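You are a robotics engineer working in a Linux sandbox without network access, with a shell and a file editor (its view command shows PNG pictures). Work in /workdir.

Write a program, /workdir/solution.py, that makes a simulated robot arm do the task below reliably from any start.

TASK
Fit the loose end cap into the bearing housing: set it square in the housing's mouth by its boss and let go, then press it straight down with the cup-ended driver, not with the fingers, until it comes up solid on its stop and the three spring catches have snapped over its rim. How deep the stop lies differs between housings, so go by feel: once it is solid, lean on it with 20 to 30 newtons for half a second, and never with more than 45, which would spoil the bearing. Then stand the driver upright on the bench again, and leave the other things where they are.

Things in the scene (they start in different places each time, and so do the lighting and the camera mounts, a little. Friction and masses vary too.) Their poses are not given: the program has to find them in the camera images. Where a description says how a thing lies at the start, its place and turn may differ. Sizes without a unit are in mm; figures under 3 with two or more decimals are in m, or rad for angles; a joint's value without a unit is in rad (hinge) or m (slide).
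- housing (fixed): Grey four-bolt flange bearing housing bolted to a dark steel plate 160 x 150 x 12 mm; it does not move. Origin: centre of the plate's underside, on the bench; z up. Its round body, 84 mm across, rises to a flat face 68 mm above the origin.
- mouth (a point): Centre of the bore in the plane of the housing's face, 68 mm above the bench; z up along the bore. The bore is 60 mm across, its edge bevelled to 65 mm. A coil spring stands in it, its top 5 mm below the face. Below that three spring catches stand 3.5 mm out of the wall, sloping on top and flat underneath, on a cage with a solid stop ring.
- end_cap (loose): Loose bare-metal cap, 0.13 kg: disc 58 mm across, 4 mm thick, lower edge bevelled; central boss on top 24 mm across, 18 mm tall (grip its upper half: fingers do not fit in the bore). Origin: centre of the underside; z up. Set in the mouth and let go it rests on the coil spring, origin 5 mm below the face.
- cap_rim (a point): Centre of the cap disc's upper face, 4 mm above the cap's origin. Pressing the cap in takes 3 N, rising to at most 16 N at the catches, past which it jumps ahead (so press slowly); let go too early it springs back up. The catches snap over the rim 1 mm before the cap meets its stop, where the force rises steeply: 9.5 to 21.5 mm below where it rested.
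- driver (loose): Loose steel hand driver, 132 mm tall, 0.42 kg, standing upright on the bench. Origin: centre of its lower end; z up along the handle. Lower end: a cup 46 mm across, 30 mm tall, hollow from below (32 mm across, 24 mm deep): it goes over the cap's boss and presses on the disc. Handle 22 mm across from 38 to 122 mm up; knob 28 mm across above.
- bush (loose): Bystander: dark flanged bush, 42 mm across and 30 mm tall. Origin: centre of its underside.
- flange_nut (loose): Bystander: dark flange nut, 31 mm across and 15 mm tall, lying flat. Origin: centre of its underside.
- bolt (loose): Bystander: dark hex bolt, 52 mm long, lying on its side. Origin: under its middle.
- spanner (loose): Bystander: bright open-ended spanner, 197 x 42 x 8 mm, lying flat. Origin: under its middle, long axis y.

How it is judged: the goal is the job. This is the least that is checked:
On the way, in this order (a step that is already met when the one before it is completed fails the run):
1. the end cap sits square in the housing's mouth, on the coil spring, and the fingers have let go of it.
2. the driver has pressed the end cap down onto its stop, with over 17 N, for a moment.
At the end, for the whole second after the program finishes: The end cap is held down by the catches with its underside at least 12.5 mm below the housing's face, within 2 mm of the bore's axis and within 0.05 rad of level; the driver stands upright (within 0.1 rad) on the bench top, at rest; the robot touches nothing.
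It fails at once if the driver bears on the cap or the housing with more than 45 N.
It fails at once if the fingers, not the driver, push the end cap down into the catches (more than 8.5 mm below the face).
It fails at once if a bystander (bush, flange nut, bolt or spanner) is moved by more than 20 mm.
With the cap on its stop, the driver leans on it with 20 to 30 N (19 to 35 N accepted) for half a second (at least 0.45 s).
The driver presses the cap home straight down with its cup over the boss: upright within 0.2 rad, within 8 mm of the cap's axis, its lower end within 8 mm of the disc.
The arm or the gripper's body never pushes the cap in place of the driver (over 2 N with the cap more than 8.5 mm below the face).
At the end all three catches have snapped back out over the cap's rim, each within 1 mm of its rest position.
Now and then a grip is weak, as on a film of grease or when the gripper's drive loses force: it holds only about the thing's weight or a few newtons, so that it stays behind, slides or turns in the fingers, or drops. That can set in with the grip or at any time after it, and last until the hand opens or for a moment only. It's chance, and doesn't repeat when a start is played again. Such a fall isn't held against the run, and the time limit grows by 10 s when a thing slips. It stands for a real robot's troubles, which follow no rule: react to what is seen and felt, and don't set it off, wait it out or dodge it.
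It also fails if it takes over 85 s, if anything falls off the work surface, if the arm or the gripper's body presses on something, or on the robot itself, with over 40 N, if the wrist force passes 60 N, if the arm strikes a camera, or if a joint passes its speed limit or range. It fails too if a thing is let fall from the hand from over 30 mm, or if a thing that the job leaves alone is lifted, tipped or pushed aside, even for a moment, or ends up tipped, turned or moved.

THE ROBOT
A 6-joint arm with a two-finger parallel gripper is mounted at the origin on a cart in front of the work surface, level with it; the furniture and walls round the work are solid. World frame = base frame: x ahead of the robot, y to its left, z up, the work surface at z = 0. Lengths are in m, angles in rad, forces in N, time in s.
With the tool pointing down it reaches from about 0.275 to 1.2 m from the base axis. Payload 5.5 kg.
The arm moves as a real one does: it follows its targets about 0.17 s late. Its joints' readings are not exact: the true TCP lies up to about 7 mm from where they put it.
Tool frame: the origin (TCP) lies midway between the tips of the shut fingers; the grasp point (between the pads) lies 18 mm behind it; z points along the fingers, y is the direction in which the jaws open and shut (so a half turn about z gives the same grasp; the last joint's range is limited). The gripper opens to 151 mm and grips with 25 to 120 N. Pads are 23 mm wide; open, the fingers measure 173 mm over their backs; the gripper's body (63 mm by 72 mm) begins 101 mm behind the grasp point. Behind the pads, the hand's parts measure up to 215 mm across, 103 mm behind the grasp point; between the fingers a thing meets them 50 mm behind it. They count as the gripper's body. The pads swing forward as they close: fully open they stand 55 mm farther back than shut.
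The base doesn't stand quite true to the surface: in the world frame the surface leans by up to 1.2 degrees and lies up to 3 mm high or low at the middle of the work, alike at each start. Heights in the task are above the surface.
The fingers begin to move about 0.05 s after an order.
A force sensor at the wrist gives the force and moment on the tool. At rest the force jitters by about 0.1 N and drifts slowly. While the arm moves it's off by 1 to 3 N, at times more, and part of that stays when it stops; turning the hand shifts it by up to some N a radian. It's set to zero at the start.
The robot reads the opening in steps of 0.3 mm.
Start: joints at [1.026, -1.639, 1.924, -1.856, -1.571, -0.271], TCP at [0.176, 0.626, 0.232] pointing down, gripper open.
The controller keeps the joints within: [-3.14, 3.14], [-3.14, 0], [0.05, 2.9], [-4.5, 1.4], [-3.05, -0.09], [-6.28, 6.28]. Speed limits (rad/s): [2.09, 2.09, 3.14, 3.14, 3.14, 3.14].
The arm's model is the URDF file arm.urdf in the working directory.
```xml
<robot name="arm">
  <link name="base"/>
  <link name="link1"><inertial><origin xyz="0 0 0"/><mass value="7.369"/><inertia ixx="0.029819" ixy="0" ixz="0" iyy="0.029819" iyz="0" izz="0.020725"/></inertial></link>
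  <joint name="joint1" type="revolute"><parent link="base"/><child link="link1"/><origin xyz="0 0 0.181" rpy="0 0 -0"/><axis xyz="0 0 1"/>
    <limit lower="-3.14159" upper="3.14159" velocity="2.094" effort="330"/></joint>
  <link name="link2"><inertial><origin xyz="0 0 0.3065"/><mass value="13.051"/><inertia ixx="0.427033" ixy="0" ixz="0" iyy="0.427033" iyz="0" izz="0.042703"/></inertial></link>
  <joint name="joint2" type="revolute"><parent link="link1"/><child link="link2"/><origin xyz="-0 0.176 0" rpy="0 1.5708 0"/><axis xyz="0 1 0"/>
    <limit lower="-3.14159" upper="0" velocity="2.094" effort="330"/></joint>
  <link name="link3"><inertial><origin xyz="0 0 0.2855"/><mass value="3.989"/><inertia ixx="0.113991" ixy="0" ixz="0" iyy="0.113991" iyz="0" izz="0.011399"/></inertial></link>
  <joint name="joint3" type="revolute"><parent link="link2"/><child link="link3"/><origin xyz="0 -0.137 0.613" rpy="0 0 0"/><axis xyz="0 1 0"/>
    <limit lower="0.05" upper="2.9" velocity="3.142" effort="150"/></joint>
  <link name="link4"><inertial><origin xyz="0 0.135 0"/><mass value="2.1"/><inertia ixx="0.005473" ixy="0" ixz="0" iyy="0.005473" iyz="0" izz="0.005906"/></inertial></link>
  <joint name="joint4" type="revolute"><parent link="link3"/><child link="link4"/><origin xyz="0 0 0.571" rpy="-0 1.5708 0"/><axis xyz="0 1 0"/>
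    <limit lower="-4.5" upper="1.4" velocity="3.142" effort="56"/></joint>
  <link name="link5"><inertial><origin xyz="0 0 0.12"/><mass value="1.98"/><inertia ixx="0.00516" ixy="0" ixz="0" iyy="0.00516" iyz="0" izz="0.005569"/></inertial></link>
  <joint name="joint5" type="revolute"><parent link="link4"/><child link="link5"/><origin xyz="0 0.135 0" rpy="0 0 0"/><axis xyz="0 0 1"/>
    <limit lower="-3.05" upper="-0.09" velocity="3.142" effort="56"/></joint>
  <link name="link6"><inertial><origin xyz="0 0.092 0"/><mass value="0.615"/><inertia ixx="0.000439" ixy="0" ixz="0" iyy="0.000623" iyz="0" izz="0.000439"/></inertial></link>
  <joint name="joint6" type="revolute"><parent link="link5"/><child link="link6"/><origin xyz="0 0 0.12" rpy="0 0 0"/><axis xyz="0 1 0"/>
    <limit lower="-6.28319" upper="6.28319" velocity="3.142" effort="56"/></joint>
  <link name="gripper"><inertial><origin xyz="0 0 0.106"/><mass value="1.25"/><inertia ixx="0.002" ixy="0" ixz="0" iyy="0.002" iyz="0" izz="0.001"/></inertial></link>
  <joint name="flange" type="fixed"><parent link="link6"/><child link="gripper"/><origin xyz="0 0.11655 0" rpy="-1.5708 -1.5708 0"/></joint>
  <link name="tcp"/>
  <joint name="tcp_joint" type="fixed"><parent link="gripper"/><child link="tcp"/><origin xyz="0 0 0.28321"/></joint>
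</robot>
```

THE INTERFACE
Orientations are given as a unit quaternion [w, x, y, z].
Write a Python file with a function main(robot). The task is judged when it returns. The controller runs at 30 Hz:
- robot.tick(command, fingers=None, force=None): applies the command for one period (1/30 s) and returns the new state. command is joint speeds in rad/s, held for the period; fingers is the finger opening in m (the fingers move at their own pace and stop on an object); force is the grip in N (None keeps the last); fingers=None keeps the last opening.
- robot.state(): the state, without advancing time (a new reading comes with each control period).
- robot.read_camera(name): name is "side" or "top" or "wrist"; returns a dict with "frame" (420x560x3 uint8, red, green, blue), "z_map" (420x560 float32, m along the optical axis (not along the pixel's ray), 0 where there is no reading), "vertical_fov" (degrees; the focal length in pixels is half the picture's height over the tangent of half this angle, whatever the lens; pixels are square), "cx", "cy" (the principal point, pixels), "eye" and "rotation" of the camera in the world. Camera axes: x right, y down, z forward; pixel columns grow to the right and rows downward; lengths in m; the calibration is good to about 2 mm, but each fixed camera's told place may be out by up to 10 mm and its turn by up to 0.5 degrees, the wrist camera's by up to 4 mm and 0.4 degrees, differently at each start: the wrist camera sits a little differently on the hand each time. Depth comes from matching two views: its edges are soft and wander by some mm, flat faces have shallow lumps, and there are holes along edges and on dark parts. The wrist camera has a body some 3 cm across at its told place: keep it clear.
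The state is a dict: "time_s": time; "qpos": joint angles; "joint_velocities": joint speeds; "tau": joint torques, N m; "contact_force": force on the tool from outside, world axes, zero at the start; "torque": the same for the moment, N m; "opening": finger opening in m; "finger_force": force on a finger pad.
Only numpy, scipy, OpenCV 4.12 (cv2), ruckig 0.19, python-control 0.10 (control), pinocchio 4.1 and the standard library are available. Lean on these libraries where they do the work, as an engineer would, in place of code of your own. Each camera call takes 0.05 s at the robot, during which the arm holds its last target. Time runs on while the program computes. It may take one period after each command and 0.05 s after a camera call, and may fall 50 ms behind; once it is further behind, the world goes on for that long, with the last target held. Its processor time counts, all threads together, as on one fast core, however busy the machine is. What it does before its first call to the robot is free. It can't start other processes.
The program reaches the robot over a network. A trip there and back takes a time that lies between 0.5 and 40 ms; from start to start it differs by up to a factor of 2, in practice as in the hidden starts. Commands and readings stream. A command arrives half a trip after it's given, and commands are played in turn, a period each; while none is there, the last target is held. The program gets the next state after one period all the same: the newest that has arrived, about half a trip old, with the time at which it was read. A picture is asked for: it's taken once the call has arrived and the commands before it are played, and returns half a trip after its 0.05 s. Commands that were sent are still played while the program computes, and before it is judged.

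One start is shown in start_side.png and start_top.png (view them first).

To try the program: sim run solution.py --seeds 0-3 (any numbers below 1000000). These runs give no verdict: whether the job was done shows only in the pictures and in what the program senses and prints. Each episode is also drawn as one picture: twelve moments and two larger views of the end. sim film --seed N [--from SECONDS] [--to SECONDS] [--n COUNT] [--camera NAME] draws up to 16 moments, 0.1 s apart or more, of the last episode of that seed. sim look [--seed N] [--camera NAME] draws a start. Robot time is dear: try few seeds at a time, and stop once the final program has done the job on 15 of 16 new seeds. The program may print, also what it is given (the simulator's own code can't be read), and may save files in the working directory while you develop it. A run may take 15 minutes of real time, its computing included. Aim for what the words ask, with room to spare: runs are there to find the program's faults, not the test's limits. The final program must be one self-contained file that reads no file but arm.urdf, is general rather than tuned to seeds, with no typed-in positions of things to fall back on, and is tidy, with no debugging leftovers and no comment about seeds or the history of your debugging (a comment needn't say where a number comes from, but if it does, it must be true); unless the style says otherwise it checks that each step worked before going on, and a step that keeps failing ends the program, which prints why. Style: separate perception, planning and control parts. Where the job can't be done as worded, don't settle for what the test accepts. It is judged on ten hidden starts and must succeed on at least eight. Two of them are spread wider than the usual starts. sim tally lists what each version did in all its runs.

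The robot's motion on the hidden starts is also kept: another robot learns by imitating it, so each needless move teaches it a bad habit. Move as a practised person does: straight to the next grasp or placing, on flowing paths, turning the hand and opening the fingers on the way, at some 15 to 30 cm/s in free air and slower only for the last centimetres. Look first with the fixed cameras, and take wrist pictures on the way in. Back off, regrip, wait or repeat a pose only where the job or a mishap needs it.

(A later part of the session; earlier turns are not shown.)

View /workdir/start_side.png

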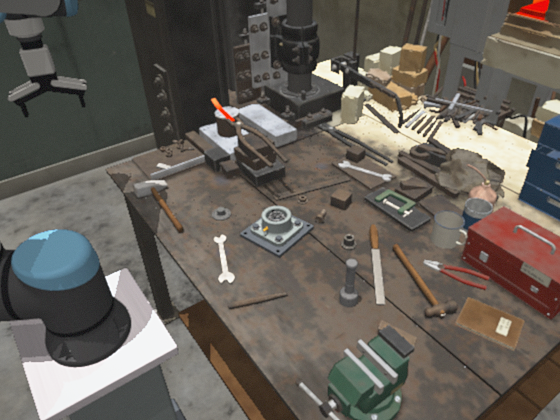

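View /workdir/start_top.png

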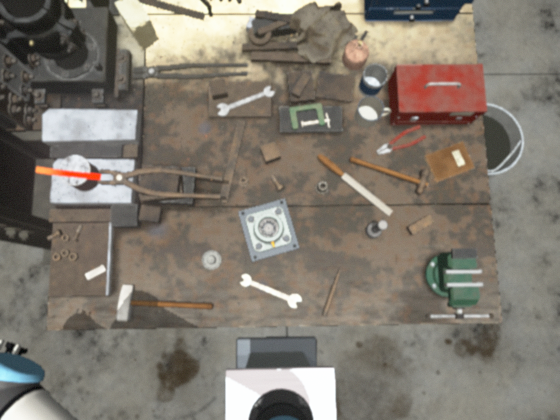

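```bash
cd /workdir; cat > pl.py <<'E'
import sys,pickle,numpy as np,pinocchio as pin,matplotlib.pyplot as plt
m=pin.buildModelFromUrdf('arm.urdf');D=m.createData()
def fk(q):
    pin.framesForwardKinematics(m,D,q);return D.oMf[m.getFrameId('tcp')].translation.copy()
def get(n):
    t,p=pickle.load(open('logs/%s.pkl'%n,'rb'))
    T=np.array([x[3]['time_s'] for x in t]);q=np.array([x[3]['qpos'] for x in t]);qc=np.cumsum([x[0] for x in t],0)/30+p[0][3]['qpos']
    return T,np.array([fk(x) for x in q]),np.array([fk(x) for x in qc]),np.array([x[3]['contact_force'] for x in t]),np.array([x[3]['opening'] for x in t]),np.array([x[3]['finger_force'] for x in t])
if __name__=='__main__':
    N=len(sys.argv)-1;f,A=plt.subplots(5,N,figsize=(10*N,15),squeeze=False)
    for j,a in enumerate(sys.argv[1:]):
        n,*r=a.split(':');T,P,C,F,O,FF=get(n);k=(T>float(r[0]))&(T<float(r[1])) if r else T>0;a=A[:,j]
        a[0].plot(T[k],P[k,2]*1e3,T[k],C[k,2]*1e3);a[1].plot(T[k],F[k]);a[2].plot(T[k],O[k]*1e3,T[k],FF[k]);a[3].plot(T[k],np.linalg.norm(np.gradient(P,T,axis=0),axis=1)[k])
        if r: a[4].plot(P[k,2]*1e3,F[k,2],'.-',C[k,2]*1e3,F[k,2])
        else: a[4].plot(P[:,1],P[:,2],'.-')
        for x in a:x.grid()
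    f.tight_layout();f.savefig('b.png',dpi=min(100,200//N))
E
python3 pl.py 405427 405427:19:33 400265:18:33
```

View /workdir/b.png

View /workdir/pics/film_16_0.png

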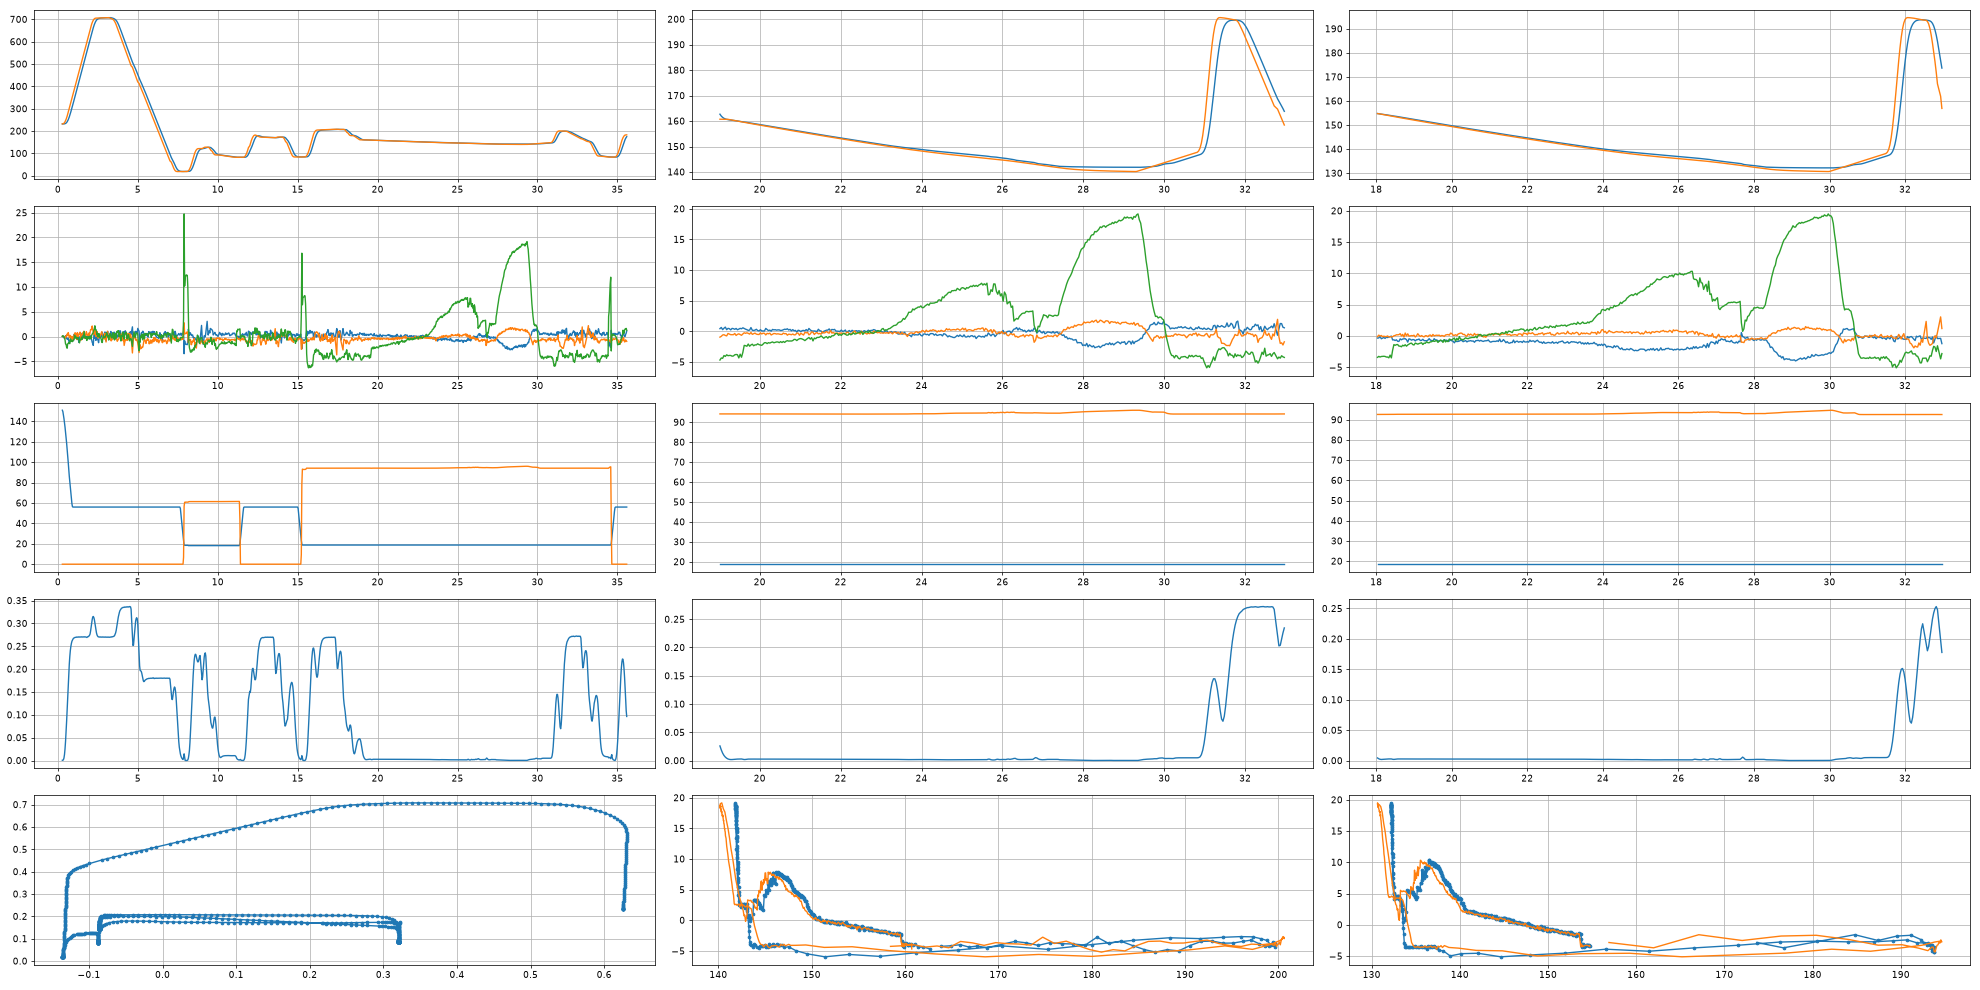

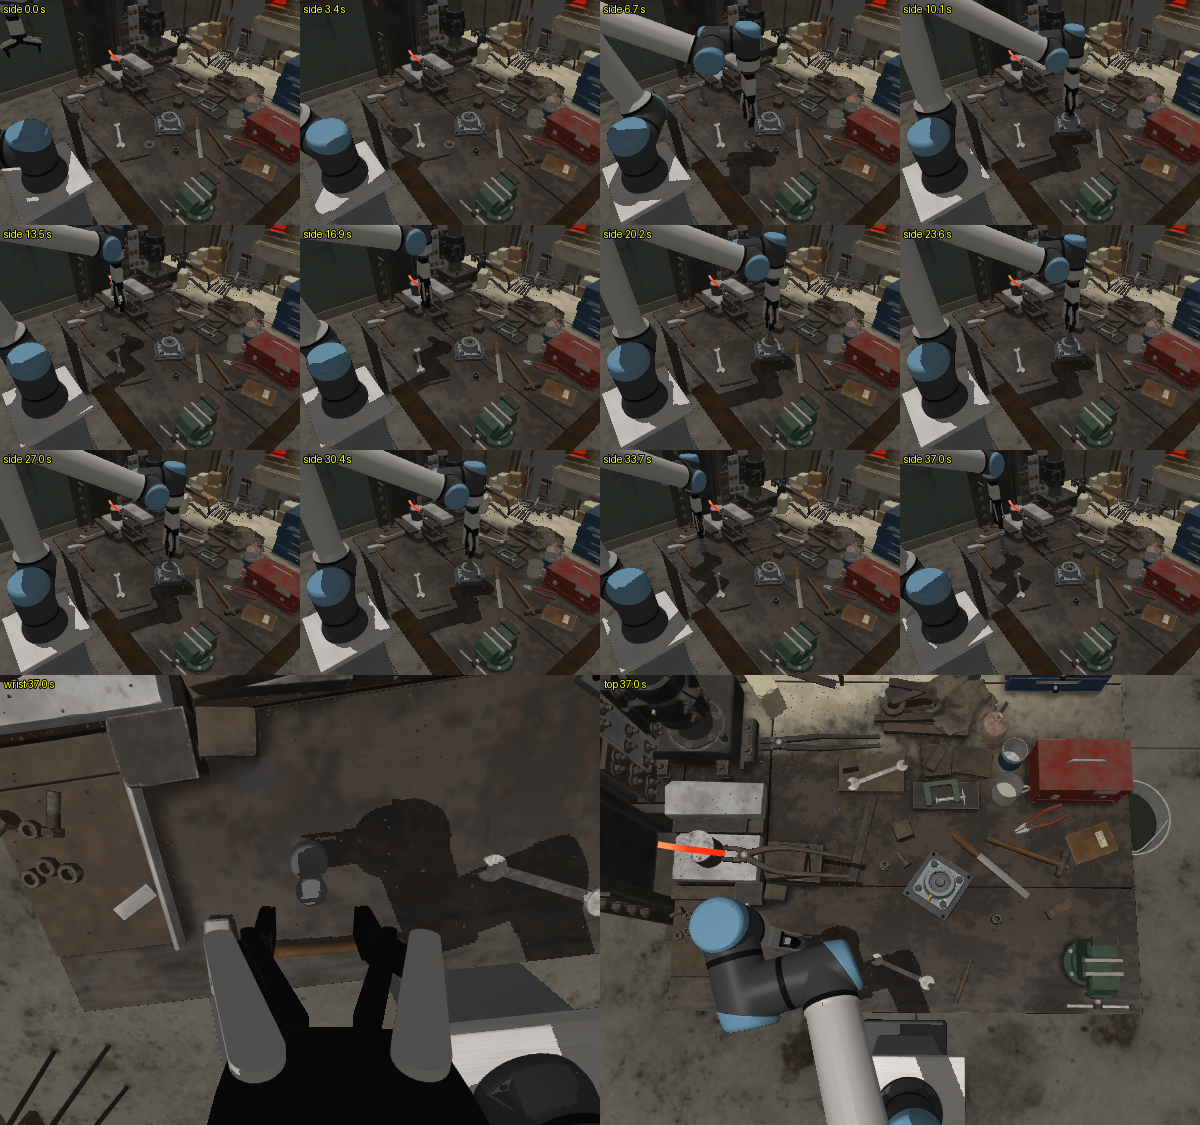

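```bash
cd /workdir; python3 - <<'E'
from v import load
from solution import *
import pickle,matplotlib.pyplot as plt
from scipy.optimize import least_squares
from scipy.signal import lfilter
f,a=plt.subplots(2,3,figsize=(20,11));a=a.ravel()
raw=load(0)['top'];s=Survey(Picture(raw,camera_pose(raw)));r=s.relief();print(r[(r[:,2]>.25)&(r[:,0]<.6)].round(2)[::3])
a[0].imshow(s.height[::-1,::-1],vmax=.3,extent=(.72,-.72,.24,1.0))
t,p=pickle.load(open('logs/405427.pkl','rb'))
T=np.array([x[3]['time_s'] for x in t]);q=np.array([x[3]['qpos'] for x in t]);qc=np.cumsum([x[0] for x in t],0)/30+p[0][3]['qpos']
tt=np.arange(T[0],18,.002);k=T<17.9
Tk=np.c_[T-1/30+1e-4,T].ravel();Q=np.c_[np.r_[qc[0,2],qc[:-1,2]],qc[:,2]].ravel()
def res(x):
    u=np.interp(tt-x[0],Tk,Q)-Q[0]
    for tau in x[1:]:
        b=1-np.exp(-.002/abs(tau));u=lfilter([b],[1,b-1],u)
    return np.interp(T[k],tt,u)+Q[0]-q[k,2]
o=least_squares(res,[.02,.1,.03]);print(o.x,o.fun.std())
m=pin.buildModelFromUrdf('arm.urdf');D=m.createData();pin.framesForwardKinematics(m,D,p[2][3]['qpos'])
mount=(D.oMf[m.getFrameId('tcp')]*Arm.FLIP).inverse()*camera_pose(p[2][2])
print([(i,x[1]) for i,x in enumerate(p)])
for j,i in((1,7),(2,14)):
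    P=Picture(p[i][2],mount);X=P.cloud();X=X[(abs(X[:,1])<.035)&(abs(X[:,0])<.04)&(X[:,2]>-.09)&(X[:,2]<.08)]*1e3
    K=X[abs(X[:,1]+1)<5];a[j].plot(K[:,0],K[:,2],'.');a[j].grid();a[j].set_aspect(1)
    a[j+3].imshow(p[i][2]['frame'][130:340,200:400])
K=X[(X[:,0]>5)&(X[:,0]<16)];a[3].plot(K[:,1],K[:,2],'.');a[3].set_aspect(1);a[3].grid()
f.tight_layout();f.savefig('a.png',dpi=85)
E
```

View /workdir/a.png

```text
[[0.24 0.36 0.66]
 [0.24 0.38 0.68]
 [0.24 0.41 0.69]
 [0.24 0.43 0.68]
 [0.25 0.38 0.67]
 [0.25 0.4  0.68]
 [0.25 0.42 0.68]
 [0.25 0.58 0.34]
 [0.25 0.62 0.27]
 [0.26 0.38 0.67]
 [0.26 0.4  0.68]
 [0.26 0.42 0.68]
 [0.26 0.57 0.34]
 [0.26 0.59 0.33]
 [0.26 0.62 0.32]
 [0.26 0.64 0.33]
 [0.26 0.38 0.65]
 [0.26 0.4  0.67]
 [0.26 0.42 0.68]
 [0.26 0.51 0.45]
 [0.26 0.58 0.38]
 [0.26 0.6  0.4 ]
 [0.26 0.62 0.31]
 [0.26 0.65 0.32]
 [0.27 0.38 0.66]
 [0.27 0.41 0.68]
 [0.27 0.43 0.68]
 [0.27 0.49 0.51]
 [0.27 0.55 0.4 ]
 [0.27 0.58 0.37]
 [0.27 0.6  0.41]
 [0.27 0.62 0.36]
 [0.27 0.65 0.32]
 [0.28 0.4  0.67]
 [0.28 0.42 0.68]
 [0.28 0.45 0.57]
 [0.28 0.47 0.54]
 [0.28 0.55 0.4 ]
 [0.28 0.58 0.39]
 [0.28 0.6  0.35]
 [0.28 0.62 0.31]
 [0.29 0.41 0.68]
 [0.29 0.43 0.68]
 [0.29 0.46 0.6 ]
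 [0.29 0.59 0.36]
 [0.29 0.62 0.33]
 [0.3  0.43 0.67]
 [0.3  0.46 0.65]
 [0.3  0.43 0.65]
 [0.3  0.46 0.64]
 [0.57 0.71 0.26]
 [0.58 0.7  0.27]
 [0.59 0.71 0.27]]
[0.0345958  0.09057918 0.04071842] 0.00021467372223594327
[(0, 0), (1, 0), (2, 0), (3, 130), (4, 141), (5, 200), (6, 255), (7, 264), (8, 272), (9, 341), (10, 387), (11, 397), (12, 406), (13, 498), (14, 508), (15, 516), (16, 954), (17, 964), (18, 1037)]
```

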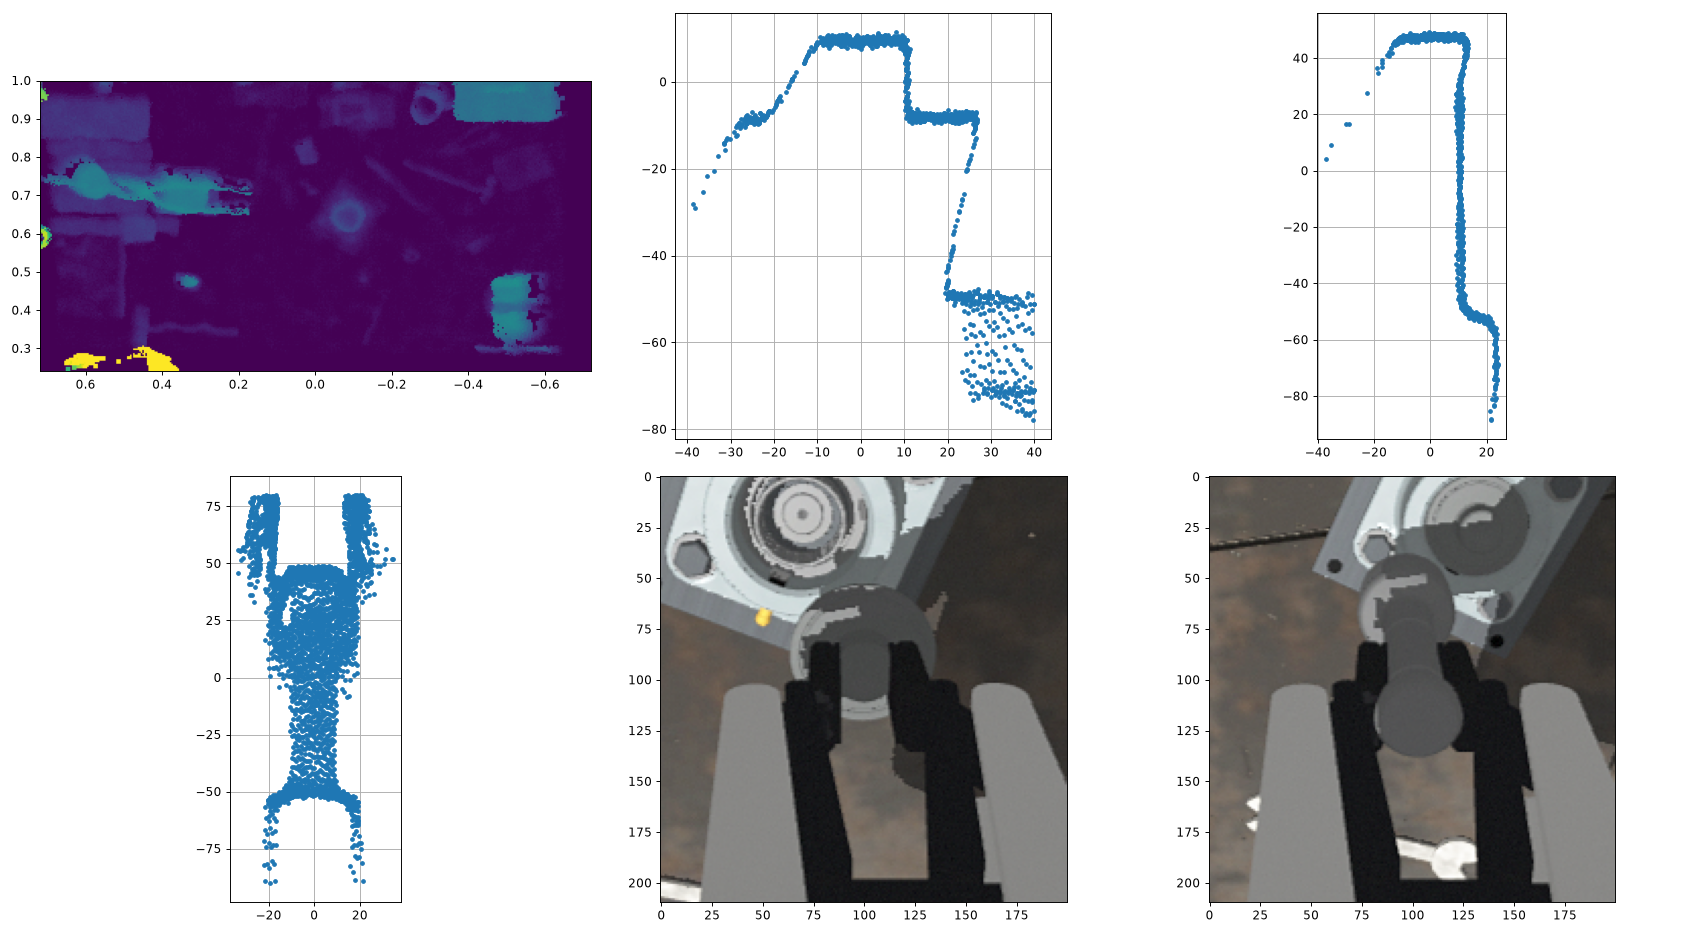

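```bash
cd /workdir; python3 - <<'E'
s=open('solution.py').read()
head=s[:s.index('@dataclass(frozen=True)\nclass Face')]
head=head.replace("CUP_RADIUS, CUP_TOP, HANDLE_RADIUS = 0.023, 0.030, 0.011","CUP_RADIUS, CUP_SHOULDER, HANDLE_RADIUS = 0.023, 0.0315, 0.011").replace("WORLD = pin.SE3.Identity()\n","")
head=head.replace('''def fit_plane(points, bands):
    """Coefficients of z = a x + b y + c for most of the points, refitted in narrowing bands."""
    design = np.c_[points[:, :2], np.ones(len(points))]
    plane = np.array([0.0, 0.0, np.median(points[:, 2])])
''','''def fit_plane(points, plane, bands):
    """Refit the plane z = a x + b y + c to the points that lie in ever narrower bands round it."""
    design = np.c_[points[:, :2], np.ones(len(points))]
''').replace("return fit_plane(points, (0.02,","return fit_plane(points, np.median(points[:, 2]) * UP, (0.02,")
body='''@dataclass(frozen=True)
class Face:
    """A flat round face of a thing, beyond whose outer edge the surface falls away."""
    height: float  # above the point by which the thing is placed
    inner: float
    outer: float
    least: float  # the least match that counts as a sighting


MOUTH_FACE = Face(0.0, BEVEL_RADIUS + 0.001, BODY_RADIUS, 0.35)
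BOSS_FACE = Face(BOSS_TOP, 0.0, BOSS_RADIUS, 0.4)
DISC_FACE = Face(DISC_TOP, DISC_RADIUS - 0.008, DISC_RADIUS, 0.3)
KNOB_FACE = Face(DRIVER_TOP, 0.0, KNOB_RADIUS, 0.45)
CUP_FACE = Face(CUP_SHOULDER, CUP_RADIUS - 0.006, CUP_RADIUS, 0.22)
FACE_BAND = 0.0025  # how far from a face's level a reading still counts as on it


def match_face(picture, face, centre, reach, cell):
    """How well the face fits at each place within `reach` of `centre`, at that level.

    Returns the matches (1 for a perfect one; hidden parts count for nothing) and the places.
    """
    size = face.outer + (face.outer - face.inner if face.inner else 0.006)
    pattern = (ring(cell, face.inner, face.outer, size) - ring(cell, face.outer, size)) / 2
    rim = len(pattern) // 2
    grid = level_grid(centre - FACE_BAND / 2 * UP, reach + rim * cell, cell)
    above = picture.surface(grid)[..., 2] - centre[2]
    evidence = (np.abs(above) <= FACE_BAND).astype(np.float32) - (above < -FACE_BAND)
    match = cv2.matchTemplate(evidence, pattern, cv2.TM_CCORR)
    return match, grid[rim:-rim, rim:-rim] + FACE_BAND / 2 * UP


def candidates(picture, face, guess, reach, rise, count):
    """The likeliest places of the thing, within `reach` across and `rise` up or down of a guess."""
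    best, where = -1.0, 0.0
    for lift in np.linspace(-rise, rise, 2 * int(np.ceil(rise / 0.003)) + 1):
        match, places = match_face(picture, face, guess + (face.height + lift) * UP, reach, 0.002)
        where = np.where((match > best)[..., None], places, where)
        best = np.maximum(match, best)
    return [where[cell] - face.height * UP for cell in peaks(best, count)]


def refine(picture, face, guess):
    """The thing's exact place, given one within a few mm, and how well the face matches there."""
    centre = guess + face.height * UP
    on_face = ring(0.001, face.inner + 0.001, face.outer - 0.002, face.outer) > 0
    for _ in range(2):
        levels = picture.surface(level_grid(centre, face.outer, 0.001))[on_face, 2]
        levels = levels[np.abs(levels - centre[2]) < 2 * FACE_BAND]
        if len(levels) < 20:
            return guess, 0.0
        level = np.append(centre[:2], np.median(levels))
        match, places = match_face(picture, face, level, 0.005, 0.001)
        weight = np.maximum(match - match.max() + 0.04, 0)
        centre = np.tensordot(weight, places, 2) / weight.sum()
    return centre - face.height * UP, match.max()


def locate(picture, face, guess, reach, rise):
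    """Place of the thing with that face near a guess, or None if it is not seen there."""
    place, match = refine(picture, face, *candidates(picture, face, guess, reach, rise, 1))
    print("   DBG", face.outer, "%.2f" % match, (place * 1e3).round(1))
    return place if match >= face.least else None


def disc_plane(picture, foot):
    """The cap's disc round a foot: its normal, its height there, and the share of it that is seen."""
    disc = foot + DISC_TOP * UP
    points = picture.surface(level_grid(disc, DISC_RADIUS, 0.002)).reshape(-1, 3) - disc
    radius = np.hypot(points[:, 0], points[:, 1])
    points = points[(radius > 0.016) & (radius < 0.026) & (np.abs(points[:, 2]) < 0.014)]
    if len(points) < 40:
        return UP, disc[2], 0.0
    slopes = level_grid(np.zeros(3), 0.5, 0.05).reshape(-1, 3)
    offsets = points[:, 2] - slopes @ points.T
    slopes[:, 2] = np.median(offsets, axis=1)
    votes = np.sum(np.abs(offsets - slopes[:, 2:]) < 0.001, axis=1)
    plane = fit_plane(points, slopes[votes.argmax()], (0.0015, 0.001))
    whole = np.pi * (0.026 ** 2 - 0.016 ** 2) / 0.002 ** 2
    return plane_frame(plane).rotation[:, 2], disc[2] + plane[2], votes.max() / whole


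def find_cap(picture, guess, reach, rise):
    """Foot and axis of the cap, which may lie tilted: a boss with a flat disc under it.

    Returns None if it is not seen.
    """
    best, found = 0.0, None
    for place in candidates(picture, BOSS_FACE, guess, reach, rise, 1 + int(reach / 0.025)):
        place, match = refine(picture, BOSS_FACE, place)
        axis, level, share = disc_plane(picture, place)
        boss = place + BOSS_TOP * UP
        stands_out = (boss[2] - level) * axis[2]
        print("   DBG cap %.2f %.2f" % (match, share), (place * 1e3).round(1), axis.round(3), round(stands_out * 1e3, 1))
        fits = abs(stands_out - (BOSS_TOP - DISC_TOP)) < 0.002 and share > 0.4
        if fits and match >= BOSS_FACE.least * axis[2] ** 4 and match + share > best:
            best, found = match + share, (boss - BOSS_TOP * axis, axis)
    return found


def find_driver(picture, guess, reach, rise):
    """Foot and axis of the standing driver, or None if it is not seen."""
    foot = locate(picture, KNOB_FACE, guess, reach, rise)
    return None if foot is None else (foot, UP)


def cap_in_hand(picture, guess):
    """The cap's foot in the hand's frame, or None unless it hangs square."""
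    foot = locate(picture, DISC_FACE, guess, 0.012, 0.006)
    if foot is None:
        return None
    axis, _, share = disc_plane(picture, foot)
    print("   DBG held cap", axis.round(3), round(share, 2))
    return foot if share < 0.15 or axis[2] > np.cos(0.12) else None


def driver_in_hand(picture, guess):
    """The driver's foot in the hand's frame, or None unless it hangs straight."""
    foot = locate(picture, CUP_FACE, guess, 0.014, 0.012)
    return foot if foot is not None and abs(foot[0]) < 0.008 else None


# ------------------------------------------------------------------ planning

HEADROOM = 0.025

# Boxes round the half-open hand: half length, half width and height above the fingertips.
HAND_BOXES = ((0.015, 0.040, 0.0), (0.028, 0.070, 0.040), (0.040, 0.070, 0.110),
              (0.115, 0.050, 0.190))


def turned(yaw, vector):
    return pin.rpy.rpyToMatrix(0.0, 0.0, yaw) @ vector


def apart(one, other):
    """Distance across the bench."""
    return np.linalg.norm(one[..., :2] - other[:2], axis=-1)


class Obstacles:
    """What stands on the bench, for choosing the hand's turn and its height on the way."""

    def __init__(self, points):
        self.points = points

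    def without(self, place, radius, above=0.0):
        keep = (apart(self.points, place) > radius) | (self.points[:, 2] < above)
        return Obstacles(self.points[keep])

    def plus(self, *points):
        return Obstacles(np.vstack([self.points, *points]))

    def best_yaw(self, tips, preferred):
        """The turn nearest the preferred one that leaves the hand room with its tips there."""
        gaps = apart(self.points, tips)
        near = self.points[(gaps > 0.02) & (gaps < 0.18)] - tips

        def merit(change):
            x, y, z = turned(-preferred - change, near.T)
            room = 0.025
            for length, width, floor in HAND_BOXES:
                outside = np.maximum.reduce([np.abs(x) - length, np.abs(y) - width, 3 * (floor - z)])
                room = outside.min(initial=room)
            return room - 0.008 * abs(change)

        return preferred + max(np.radians(np.arange(-90, 91, 10)), key=merit)

    def floor(self, start, goal, hang):
        """Distances along the straight way, and the lowest safe fingertip height at each.

        `hang` is how far a held thing reaches below the fingertips.
        """
        length = apart(start, goal)
        way = np.linspace(start[:2], goal[:2], int(length / 0.02) + 2)
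        near = np.all((self.points[:, :2] > way.min(axis=0) - 0.14)
                      & (self.points[:, :2] < way.max(axis=0) + 0.14), axis=1)
        points = self.points[near]
        gaps = np.linalg.norm(way[:, None] - points[:, :2], axis=2)
        lowest = np.select([gaps < 0.06, gaps < 0.095, gaps < 0.135], [hang, -0.04, -0.19], -1.0)
        floor = (points[:, 2] + lowest).max(axis=1, initial=hang) + HEADROOM
        return np.linspace(0, length, len(way)), floor


# ------------------------------------------------------------------- control

CRUISE_SPEED, SINK_SPEED = 0.27, 0.16
LEAD = 0.09  # s by which the targets run ahead, to make up for part of the arm's lag


class Axes:
    """A jerk-limited set point for a few axes; its goal may change at any time."""

    def __init__(self, position, acceleration, jerk):
        count = len(position)
        self.generator = Ruckig(count, DT)
        self.given, self.next = InputParameter(count), OutputParameter(count)
        self.given.current_position = list(position)
        self.given.max_acceleration, self.given.max_jerk = acceleration, jerk
        self.given.synchronization = Synchronization.Phase
        self.aim(position, [1.0] * count)

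    @property
    def position(self):
        return np.array(self.given.current_position)

    def aim(self, goal, speeds):
        self.given.control_interface = ControlInterface.Position
        self.given.target_position, self.given.max_velocity = list(goal), list(speeds)
        self.given.target_velocity = [0.0] * len(goal)
        self.done = False

    def drift(self, velocity):
        self.given.control_interface = ControlInterface.Velocity
        self.given.target_velocity = list(velocity)
        self.done = False

    def advance(self):
        """Go on by one period and return the position to command."""
        self.done = self.generator.update(self.given, self.next) != Result.Working
        self.next.pass_to_input(self.given)
        return self.position + LEAD * np.array(self.given.current_velocity)


class Arm:
    """Moves the hand, pointing down at the bench, and reports what it feels.

    The hand's frame has its origin at the TCP, x towards the wrist camera and z up.
    """

    FLIP = pin.SE3(np.diag([1.0, -1.0, -1.0]), np.zeros(3))

    def __init__(self, robot, model, bench):
        self.robot, self.model, self.bench = robot, model, bench
        self.data, self.tcp = model.createData(), model.getFrameId("tcp")
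        self.state = robot.state()
        self.joints = np.array(self.state["qpos"])
        start = self.pose(self.joints)
        self.mount = start.inverse() * bench.inverse() * camera_pose(robot.read_camera("wrist"))
        roll, pitch, yaw = pin.rpy.matrixToRpy(start.rotation)
        self.across = Axes([*start.translation[:2], yaw], [0.8, 0.8, 4.0], [5.0, 5.0, 25.0])
        self.upward = Axes(start.translation[2:], [0.9], [7.0])
        self.tilt = Axes([roll, pitch], [2.0, 2.0], [10.0, 10.0])
        self.fingers, self.squeeze = None, None
        self.gripped_opening = None
        self.forces = [np.zeros(3)]

    def pose(self, joints):
        pin.framesForwardKinematics(self.model, self.data, joints)
        return self.bench.inverse() * self.data.oMf[self.tcp] * self.FLIP

    def wrist_places(self):
        """Where the wrist's joints are."""
        self.pose(self.joints)
        return [self.bench.actInv(self.data.oMi[joint].translation) for joint in (4, 5, 6)]

    @property
    def target(self):
        return np.append(self.across.position[:2], self.upward.position)

    @property
    def yaw(self):
        return self.across.position[2]

    @property
    def position(self):
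        return self.pose(np.array(self.state["qpos"])).translation

    @property
    def holding(self):
        return self.gripped_opening is not None

    def force(self, periods):
        return np.mean(self.forces[-periods:], axis=0)

    def look(self):
        """A wrist picture, in the bench's frame and in the hand's."""
        raw = self.robot.read_camera("wrist")
        return Picture(raw, self.bench.inverse() * camera_pose(raw)), Picture(raw, self.mount)

    def solve(self, goal):
        """The joint angles, near the present ones, that put the hand at a pose."""
        joints = self.joints.copy()
        for _ in range(2):
            error = pin.log6(self.FLIP * self.pose(joints).inverse() * goal * self.FLIP).vector
            jacobian = pin.computeFrameJacobian(self.model, self.data, joints, self.tcp)
            joints += np.linalg.solve(jacobian, error)
        if np.any(joints < self.model.lowerPositionLimit) or np.any(joints > self.model.upperPositionLimit):
            raise Failure("the hand's goal is out of reach")
        return joints

    def step(self):
        """Run one control period, watching that a held thing is still between the fingers."""
        x, y, yaw = self.across.advance()
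        turn = pin.rpy.rpyToMatrix(*self.tilt.advance(), yaw)
        goal = pin.SE3(turn, np.array([x, y, *self.upward.advance()]))
        speeds = (self.solve(goal) - self.joints) / DT
        speeds /= max(1.0, np.max(np.abs(speeds) / (0.8 * self.model.velocityLimit)))
        self.joints += speeds * DT
        self.state = self.robot.tick(speeds, self.fingers, self.squeeze)
        self.forces = self.forces[-30:] + [self.bench.rotation.T @ self.state["contact_force"]]
        if self.holding and self.state["opening"] < self.gripped_opening - 0.007:
            self.gripped_opening = None
            raise Mishap("it slipped out of the fingers")

    def wait(self, seconds):
        for _ in range(round(seconds / DT)):
            self.step()

    def aim_across(self, goal, yaw):
        way = np.abs(goal[:2] - self.target[:2]) + 1e-9
        speed = CRUISE_SPEED * way.max() / np.linalg.norm(way)
        self.across.aim([goal[0], goal[1], yaw], [speed, speed, 1.2])

    def aim_height(self, height, speed=CRUISE_SPEED):
        self.upward.aim([height], [speed])

    def aim_axis(self, axis, yaw):
        """Tilt the hand so that, at that yaw, it points down along the axis."""
        x, y, z = turned(-yaw, axis)
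        self.tilt.aim([-np.arcsin(y), np.arctan2(x, z)], [0.6, 0.6])

    def finish(self):
        """Run the movements to their ends, unless the hand meets something from above."""
        zero = self.force(10)
        while not (self.across.done and self.upward.done and self.tilt.done):
            self.step()
            if self.force(1)[2] - zero[2] > 12:
                self.aim_height(self.position[2] + 0.01)
                self.wait(0.3)
                raise Mishap("the hand met something on its way down")

    def brake(self):
        self.across.drift(np.zeros(3))
        self.upward.drift([0.0])

    def stop(self):
        self.brake()
        while not (self.across.done and self.upward.done):
            self.step()

    def give_way(self, felt):
        """Yield to a sideways force."""
        size = max(np.linalg.norm(felt[:2]), 1e-6)
        speed = np.clip(0.0004 * (size - 2.0), 0.0, 0.004)
        self.across.drift([*(felt[:2] / size * speed), 0.0])

    def lower(self, first, last, load, creep):
        """Sink, slowing to `creep` at the height `first`, until `load` is felt or `last` is reached.

        Returns the force reading of the hand hanging free, and whether the load was felt.
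        """
        zero = self.force(8)
        while self.target[2] > last + 0.05 * creep:
            felt, free = self.force(2) - zero, self.position[2] > first + 0.001
            if felt[2] > (8.0 if free else load):
                self.brake()
                return zero, True
            if free:
                zero = zero + 0.15 * (self.force(1) - zero)
            else:
                self.give_way(felt)
            self.upward.drift([-min(SINK_SPEED, creep + 4.0 * max(self.target[2] - first, 0.0))])
            self.step()
        return zero, False

    def grip(self, width, squeeze):
        """Shut the fingers on something of the given width; the pads give by some mm."""
        self.fingers, self.squeeze = 0.0, squeeze
        openings = []
        for _ in range(45):
            self.step()
            openings.append(self.state["opening"])
            if len(openings) > 5 and np.ptp(openings[-3:]) < 0.0005:
                break
        print("   DBG grip", self.state["time_s"], openings[-1], self.state["finger_force"], self.force(1).round(1))
        if not width - 0.009 < openings[-1] < width + 0.004:
            raise Mishap(f"the fingers shut to {openings[-1] * 1000:.0f} mm")
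        if self.state["finger_force"] < 0.3 * squeeze:
            raise Mishap("the grip is weak")
        self.gripped_opening = openings[-1]

    def release(self, opening):
        """Open the fingers, and go on as soon as they are well clear."""
        self.gripped_opening, self.fingers = None, opening
        for _ in range(45):
            if self.state["opening"] > 0.75 * opening:
                return
            self.step()
        raise Failure("the fingers do not open")


class Flight:
    """One flowing move: up clear of things, across, and sloping down to `hover` over the goal."""

    def __init__(self, arm, obstacles, goal, yaw, hover, hang=0.0, axis=UP):
        self.arm, self.yaw, self.hover = arm, yaw, hover
        self.along, self.floor = obstacles.floor(arm.target, goal, hang)
        arm.aim_height(max(self.floor.max(), goal[2] + hover, arm.target[2]))
        while arm.target[2] < np.max(self.floor - 0.8 * self.along) - 0.7 * HEADROOM:
            arm.step()
        arm.aim_axis(axis, yaw)
        self.redirect(goal)

    @property
    def left(self):
        return apart(self.arm.target, self.goal)

    def redirect(self, goal):
        self.goal = goal
        self.arm.aim_across(goal, self.yaw)

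    def fly(self, left):
        """Go on until only that much of the way is left."""
        while self.left > left:
            ahead = self.along >= self.along[-1] - self.left - 0.03
            height = max(self.floor[ahead].max(), self.goal[2] + self.hover)
            drop = self.arm.target[2] - height
            glide = np.clip(CRUISE_SPEED * drop / self.left, 0.03, SINK_SPEED)
            self.arm.aim_height(height, glide if drop > 0 else CRUISE_SPEED)
            self.arm.step()

    def home_in(self, sight):
        """Fly in and start to sink, steering by `sight`, which gives the goal as seen or None."""
        for left in (0.10, 0.03, 0.0005):
            self.fly(left)
            goal = sight()
            if goal is not None:
                break
        else:
            raise Mishap("the wrist camera does not find the goal")
        self.redirect(goal)
        self.fly(0.015)
        while self.arm.target[2] > self.goal[2] + self.hover - 0.006 or self.left > 0.006:
            self.arm.aim_height(self.goal[2] + self.hover / 3, SINK_SPEED)
            self.arm.step()
        goal = sight()
        if goal is not None:
            self.redirect(goal)


# ---------------------------------------------------------------------- task

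OPENING = 0.056
LEAN_FORCE, LEAN_TIME = 25.0, 0.7
TRIES = 4


@dataclass
class Thing:
    """A loose thing: how it is seen and gripped, and what is known of where it is."""
    name: str
    find: Callable  # in a picture of the bench
    find_held: Callable  # in a picture in the hand's frame
    top: float
    width: float  # where it is gripped
    grip_height: float  # of the TCP above its foot
    squeeze: float
    foot: np.ndarray
    axis: np.ndarray = field(default_factory=UP.copy)
    home: tuple = None  # foot and hand's yaw where it was first picked up
    held: np.ndarray = None  # its foot in the hand's frame
    lost: bool = False


class Job:
    """The steps of the task, each checked, and what is done after a mishap."""

    def __init__(self, robot, model):
        top, side = (Picture(raw, camera_pose(raw))
                     for raw in (robot.read_camera("top"), robot.read_camera("side")))
        slope = (bench_plane(top) + bench_plane(side)) / 2 * [1, 1, 0]
        self.arm = Arm(robot, model, plane_frame(slope))
        survey = Survey(top)
        self.mouth = survey.mouth()
        self.cap = Thing("cap", find_cap, cap_in_hand, BOSS_TOP, 2 * BOSS_RADIUS,
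                         grip_height=0.012, squeeze=45.0, foot=survey.cap())
        self.driver = Thing("driver", find_driver, driver_in_hand, DRIVER_TOP, 2 * HANDLE_RADIUS,
                            grip_height=0.084, squeeze=100.0, foot=survey.driver())
        self.scenery = Obstacles(survey.relief())
        for place in self.arm.wrist_places():
            self.scenery = self.scenery.without(place, 0.2, above=self.arm.target[2] - 0.03)
        self.scenery = self.scenery.without(self.cap.foot, 0.035).without(self.driver.foot, 0.04)
        self.yaw = np.arctan2(self.mouth[1], self.mouth[0])
        self.jaw_middle = 0.0  # the y at which the wrist camera sees gripped things

    def run(self):
        self.attempt("setting the cap in the mouth", self.set_cap)
        self.attempt("pressing the cap home", self.press_cap)
        self.attempt("standing the driver on the bench", self.stand_driver)

    def attempt(self, what, step):
        for _ in range(TRIES):
            try:
                return step()
            except Mishap as mishap:
                print(f"{what}: {mishap}", "DBG", self.arm.state["time_s"], self.arm.position.round(3))
                self.arm.brake()
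        raise Failure(f"{what} failed {TRIES} times")

    def obstacles(self, carried=None):
        tops = [thing.foot + thing.top * UP for thing in (self.cap, self.driver) if thing is not carried]
        return self.scenery.plus(self.mouth, *tops)

    # Handling either thing.

    def fetch(self, thing):
        """Fly to the thing and grip it from above."""
        arm = self.arm
        arm.fingers = OPENING
        yaw = self.obstacles(thing).best_yaw(thing.foot + thing.grip_height * UP, self.yaw)
        axis = thing.axis if thing.axis[2] < np.cos(0.08) else UP

        def goal():
            return thing.foot + thing.grip_height * axis - turned(yaw, [0.0, self.jaw_middle, 0.0])

        def sight():
            seen = thing.find(arm.look()[0], thing.foot, 0.04, 0.015)
            if seen is None:
                return None
            thing.foot, thing.axis = seen
            return goal()

        hover = thing.top - thing.grip_height + 0.05
        flight = Flight(arm, self.obstacles(), goal(), yaw, hover, axis=axis)
        thing.lost = True
        flight.home_in(sight)
        arm.aim_height(flight.goal[2], SINK_SPEED)
        arm.finish()
        thing.home = thing.home or (thing.foot, yaw)
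        arm.grip(thing.width, thing.squeeze)
        thing.held = np.array([0.0, self.jaw_middle, -thing.grip_height])

    def search(self, thing):
        """Find a thing that got away, looking from wider and wider round the hand."""
        arm = self.arm
        arm.stop()
        start, yaw = arm.target, arm.yaw
        arm.release(OPENING)
        for back, aside, above in ((0.0, 0.0, 0.05), (0.08, 0.0, 0.12), (0.0, 0.15, 0.12), (0.0, -0.15, 0.12)):
            view = start + turned(yaw, [-back, aside, 0.0])
            view[2] = max(start[2], thing.top + above)
            Flight(arm, self.obstacles(), view, yaw, 0.0).fly(0.01)
            arm.finish()
            middle = np.append(view[:2], self.mouth[2] - FACE_HEIGHT / 2)
            seen = thing.find(arm.look()[0], middle, 0.2, FACE_HEIGHT / 2 + 0.012)
            if seen is not None:
                thing.foot, thing.axis = seen
                thing.lost = False
                return
        raise Failure(f"the {thing.name} is not to be found the right way up")

    def check_held(self, thing, picture):
        """Measure where the thing hangs in the hand; False if it hangs askew."""
        held = thing.find_held(picture, thing.held)
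        if held is not None:
            thing.held = held
        return held is not None

    def sort_out(self, thing):
        """After a mishap, get back to holding the thing square or to knowing where it lies."""
        if self.arm.holding and not self.check_held(thing, self.arm.look()[1]):
            self.put_down(thing, self.head_home(thing))
        if thing.lost and not self.arm.holding:
            self.search(thing)

    def bring_over_mouth(self, thing, depth, hover):
        """Fly in over the mouth; returns the TCP height that puts the foot `depth` below the face."""
        def goal():
            return self.mouth - depth * UP - turned(self.yaw, thing.held)

        def sight():
            picture, in_hand = self.arm.look()
            if not self.check_held(thing, in_hand):
                raise Mishap(f"the {thing.name} has turned in the fingers")
            mouth = locate(picture, MOUTH_FACE, self.mouth, 0.04, 0.015)
            if mouth is None:
                return None
            self.mouth = mouth
            return goal()

        flight = Flight(self.arm, self.obstacles(thing), goal(), self.yaw, hover, -thing.held[2])
        flight.home_in(sight)
        return flight.goal[2]

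    def head_home(self, thing):
        """Start carrying the thing back to where it stood."""
        foot, yaw = thing.home
        return Flight(self.arm, self.obstacles(thing), foot - turned(yaw, thing.held), yaw,
                      0.035, -thing.held[2])

    def put_down(self, thing, flight):
        """End the flight home by setting the thing on the bench by feel and letting go."""
        foot, yaw = thing.home
        flight.fly(0.10)
        doubt = 0.001 if self.check_held(thing, self.arm.look()[1]) else 0.012
        flight.redirect(foot - turned(yaw, thing.held))
        flight.fly(0.015)
        height = flight.goal[2]
        _, touched = self.arm.lower(height + doubt + 0.001, height - doubt - 0.008, 2.5, 0.007)
        print("   DBG stand", touched, (self.arm.position[2] - height) * 1e3)
        if not touched:
            raise Mishap(f"the {thing.name} does not meet the bench")
        self.let_go(thing, foot)

    def let_go(self, thing, foot):
        """Release the thing, start upward, and see from above it where it has come to stand."""
        arm = self.arm
        arm.brake()
        arm.release(OPENING)
        thing.foot = foot
        arm.aim_height(foot[2] + thing.top + 0.04)
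        while arm.target[2] < foot[2] + thing.top + 0.02:
            arm.step()
        picture = arm.look()[0]
        seen = thing.find(picture, foot, 0.02, 0.009)
        if seen is None:
            raise Mishap(f"the {thing.name} is not where it was let go")
        thing.foot, thing.axis = seen
        thing.lost = False

    # The steps.

    def cap_depth(self):
        return self.mouth[2] - self.cap.foot[2]

    def cap_is_seated(self):
        return (not self.arm.holding and apart(self.cap.foot, self.mouth) < 0.004
                and self.cap_depth() > REST_DEPTH - 0.002 and self.cap.axis[2] > np.cos(0.08))

    def set_cap(self):
        """Set the cap on the spring in the mouth and let go."""
        arm, cap = self.arm, self.cap
        self.sort_out(cap)
        if self.cap_is_seated():
            return
        if not arm.holding:
            self.fetch(cap)
        rest = self.bring_over_mouth(cap, REST_DEPTH, hover=0.045)
        self.jaw_middle = cap.held[1]
        zero, _ = arm.lower(rest + REST_DEPTH, rest, 5.0, 0.014)
        print("   DBG seat", (arm.target[2] - rest) * 1e3, (arm.force(2) - zero).round(1))
        if arm.target[2] > rest + 0.002:
            raise Mishap("the cap catches on the edge of the mouth")
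        self.let_go(cap, self.mouth - REST_DEPTH * UP)
        if not self.cap_is_seated():
            raise Mishap("the cap does not sit square")

    def press_cap(self):
        """Press the cap onto its stop and see, on the way back, that the catches hold it."""
        arm, driver = self.arm, self.driver
        self.sort_out(driver)
        if not arm.holding:
            self.fetch(driver)
        touch = self.bring_over_mouth(driver, REST_DEPTH - DISC_TOP, hover=0.05)
        zero, blocked = arm.lower(touch + 0.001, touch + 0.001, 8.0, 0.007)
        if blocked:
            raise Mishap("the cup does not go over the boss")
        self.lean_on_stop(zero)
        self.flight_home = self.head_home(driver)
        self.flight_home.fly(max(self.flight_home.left - 0.07, 0.015))
        self.cap.foot[2] = self.mouth[2] - REST_DEPTH - np.mean(STOP_TRAVEL) / 2
        foot = locate(arm.look()[0], BOSS_FACE, self.cap.foot, 0.008, 0.018)
        if foot is not None:
            self.cap.foot = foot
        print("   DBG cap depth", self.cap_depth() * 1e3)
        if foot is not None and self.cap_depth() < REST_DEPTH + STOP_TRAVEL[0] / 2:
            raise Mishap("the cap has sprung back")

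    def lean_on_stop(self, zero):
        """Press, ever slower as the force nears the leaning force, until that has been held."""
        arm, driver = self.arm, self.driver
        disc = self.mouth[2] - REST_DEPTH + DISC_TOP
        gripped_at, leant, regrips = driver.held[2], 0.0, 0
        for period in range(1, round(20 / DT)):
            felt = arm.force(2) - zero
            travel = disc - arm.position[2] - driver.held[2]
            leant = leant + DT if abs(felt[2] - LEAN_FORCE) < 3.5 else 0.0
            if travel > STOP_TRAVEL[1] + 0.008:
                break
            if leant >= LEAN_TIME:
                arm.brake()
                print("   DBG lean", arm.state["time_s"], travel * 1e3, felt.round(1), zero.round(1))
                if travel < STOP_TRAVEL[0] - 0.003:
                    raise Mishap("the driver jams short of the stop")
                return
            arm.give_way(felt)
            arm.upward.drift([np.clip(0.00025 * (felt[2] - LEAN_FORCE), -0.0055, 0.01)])
            arm.step()
            if period % 24 == 0 and felt[2] < 9.0:
                self.check_held(driver, arm.look()[1])
                if driver.held[2] > gripped_at + 0.003 and regrips < TRIES:
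                    print("the driver slides in the fingers: gripping it anew")
                    self.regrip_driver()
                    gripped_at, regrips = driver.held[2], regrips + 1
        raise Mishap("the cap does not come up solid")

    def regrip_driver(self):
        """Let the driver stand on the cap, and take it again at the proper height."""
        arm, driver = self.arm, self.driver
        arm.brake()
        arm.release(2 * KNOB_RADIUS + 0.008)
        arm.aim_height(arm.target[2] + driver.held[2] + driver.grip_height)
        arm.finish()
        arm.grip(driver.width, driver.squeeze)
        driver.held[2] = -driver.grip_height
        if not self.check_held(driver, arm.look()[1]):
            raise Mishap("the driver has turned in the fingers")

    def stand_driver(self):
        """Stand the driver where it stood at first, and come to rest above it."""
        arm, driver = self.arm, self.driver
        flight, self.flight_home = self.flight_home, None
        if not arm.holding:
            self.search(driver)
            if abs(driver.foot[2] - driver.home[0][2]) > 0.006:
                self.fetch(driver)
        if arm.holding:
            self.put_down(driver, flight or self.head_home(driver))
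        arm.finish()


def main(robot):
    model = pin.buildModelFromUrdf("arm.urdf")
    job = None
    try:
        job = Job(robot, model)
        job.run()
        print("done: the cap is home and the driver stands on the bench")
    except Failure as failure:
        print(f"giving up: {failure}")
'''
head=head.replace("from dataclasses import dataclass\n","from collections.abc import Callable\nfrom dataclasses import dataclass, field\n")
old=head[head.index("    @staticmethod\n    def peaks"):head.index("    def mouth(self)")]
head=head.replace(old,"").replace("self.peaks(","peaks(").replace("class Survey:",'''def peaks(score, count):
    """The cells of the highest local maxima."""
    tops = np.argwhere(score >= cv2.dilate(score, np.ones((9, 9))))
    order = np.argsort(-score[tuple(tops.T)])[:count]
    return [tuple(cell) for cell in tops[order]]


class Survey:''')
open('solution.py','w').write(head+body)
E
cat solution.py rec.py > dev.py; sim run dev.py --seeds 2-3
```

```text
seed 2: ran (21.57 s, 0.07 s of it while the program computed)
  peaks (forces smoothed over 0.04 s; joint_speed as a share of its limit): {'wrist_N': 19.06, 'joint_speed': 0.34}
  printed:
       DBG cap 0.86 0.65 [ 528.7 -257.5    2.3] [0.002 0.014 1.   ] 17.8
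       DBG cap 0.35 0.29 [ 515.7 -243.7  -15.6] [-0.004  0.008  1.   ] 4.5
       DBG cap 0.85 0.70 [ 529.3 -256.5    1.3] [0.002 0.021 1.   ] 18.0
       DBG cap 0.00 0.56 [ 494.7 -221.8  -12.7] [-0.008  0.012  1.   ] 8.6
       DBG grip 5.2 0.01988 45.42970061302185 [-0.9  0.7  6.2]
       DBG 0.029 0.52 [ -0.9  -1.  -12.3]
       DBG held cap [0.008 0.024 1.   ] 0.4
       DBG 0.042 0.84 [507.8  73.4  66. ]
       DBG 0.029 0.56 [ -1.4  -1.2 -12.3]
       DBG held cap [0.009 0.019 1.   ] 0.38
       DBG 0.042 0.57 [507.   73.3  67.2]
       DBG seat 0.25894156774812493 [-0.1 -0.1 -0. ]
       DBG cap 0.88 0.70 [508.2  73.7  62.3] [-0.003  0.011  1.   ] 18.0
       DBG 0.014 0.73 [440.9 288.   -2.9]
       DBG 0.014 0.77 [440.4 288.4  -1.4]
       DBG grip 10.8917 0.018199999999999997 95.18114454963325 [-2.  -1.3 10.8]
       DBG 0.023 0.46 [ -1.2  -1.  -85. ]
       DBG 0.042 0.84 [508.9  74.2  68.1]
       DBG 0.023 0.47 [ -1.2  -0.6 -85.1]
       DBG 0.042 0.62 [507.2  73.5  67.1]
       DBG 0.023 0.47 [ -1.3  -0.9 -85.2]
       DBG lean 16.3833 11.046506709571858 [-3.5  1.4 23.8] [ 0.  -0.5 -4.7]
       DBG 0.012 0.88 [509.4  72.6  52.9]
       DBG cap depth 14.161826757216868
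       DBG 0.023 0.46 [ -1.4  -1.1 -84.9]
       DBG stand True -0.05422125200101047
       DBG 0.014 0.75 [442.1 289.5  -1.5]
    done: the cap is home and the driver stands on the bench
    log logs/390006.pkl
seed 3: ran (24.84 s, 0.08 s of it while the program computed)
  peaks (forces smoothed over 0.04 s; joint_speed as a share of its limit): {'wrist_N': 21.13, 'joint_speed': 0.33}
  printed:
       DBG cap 0.86 0.69 [ 534.3 -226.5    4.4] [-0.003 -0.001  1.   ] 17.5
       DBG cap 0.40 0.27 [ 514.8 -218.3  -13.2] [0.001 0.003 1.   ] 4.5
       DBG cap 0.86 0.72 [ 534.4 -226.7    4.1] [-0.006  0.002  1.   ] 17.9
       DBG cap 0.00 0.61 [ 500.4 -266.5  -10.6] [-0.01   0.002  1.   ] 7.1
       DBG grip 5.0417 0.0196 45.10905236005783 [-1.2  0.8  7.3]
       DBG 0.029 0.48 [ -1.1   0.6 -12.5]
       DBG held cap [0.005 0.003 1.   ] 0.37
       DBG 0.042 0.84 [596.7 -82.5  72.5]
       DBG 0.029 0.52 [ -1.7   0.3 -12.5]
       DBG held cap [0.001 0.001 1.   ] 0.36
       DBG 0.042 0.56 [596.5 -81.8  73.3]
       DBG seat 0.4188735020007883 [-0.1 -0.4  0.3]
       DBG cap 0.88 0.72 [598.2 -82.3  67.9] [-0.001  0.006  1.   ] 17.7
       DBG 0.014 0.64 [505.1 347.8   7.1]
       DBG 0.014 0.74 [503.6 348.4   7.7]
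       DBG grip 10.975 0.01848 95.26325295283726 [-2.2 -1.1 10.7]
       DBG 0.023 0.41 [ -1.4   0.8 -85.3]
       DBG 0.042 0.77 [598.  -80.3  73.8]
       DBG 0.023 0.42 [ -1.    0.3 -85.2]
       DBG 0.042 0.59 [596.4 -81.   73.5]
       DBG 0.023 0.46 [ -1.2   1.  -85.3]
       DBG 0.023 0.45 [ -1.2   0.8 -85.3]
       DBG lean 19.05 18.912735472813857 [-3.   0.7 24.2] [-0.1 -0.8 -3.4]
       DBG 0.012 0.78 [598.6 -82.5  51.5]
       DBG cap depth 21.991322955545936
       DBG 0.023 0.43 [ -1.8   2.  -84.7]
       DBG stand True 0.24198251444378094
       DBG 0.014 0.59 [501.9 323.5   7.8]
    done: the cap is home and the driver stands on the bench
    log logs/404797.pkl
seed 2 drawn, picture: /workdir/pics/film_18_2.png
seed 3 drawn, picture: /workdir/pics/film_18_3.png
2 run
```

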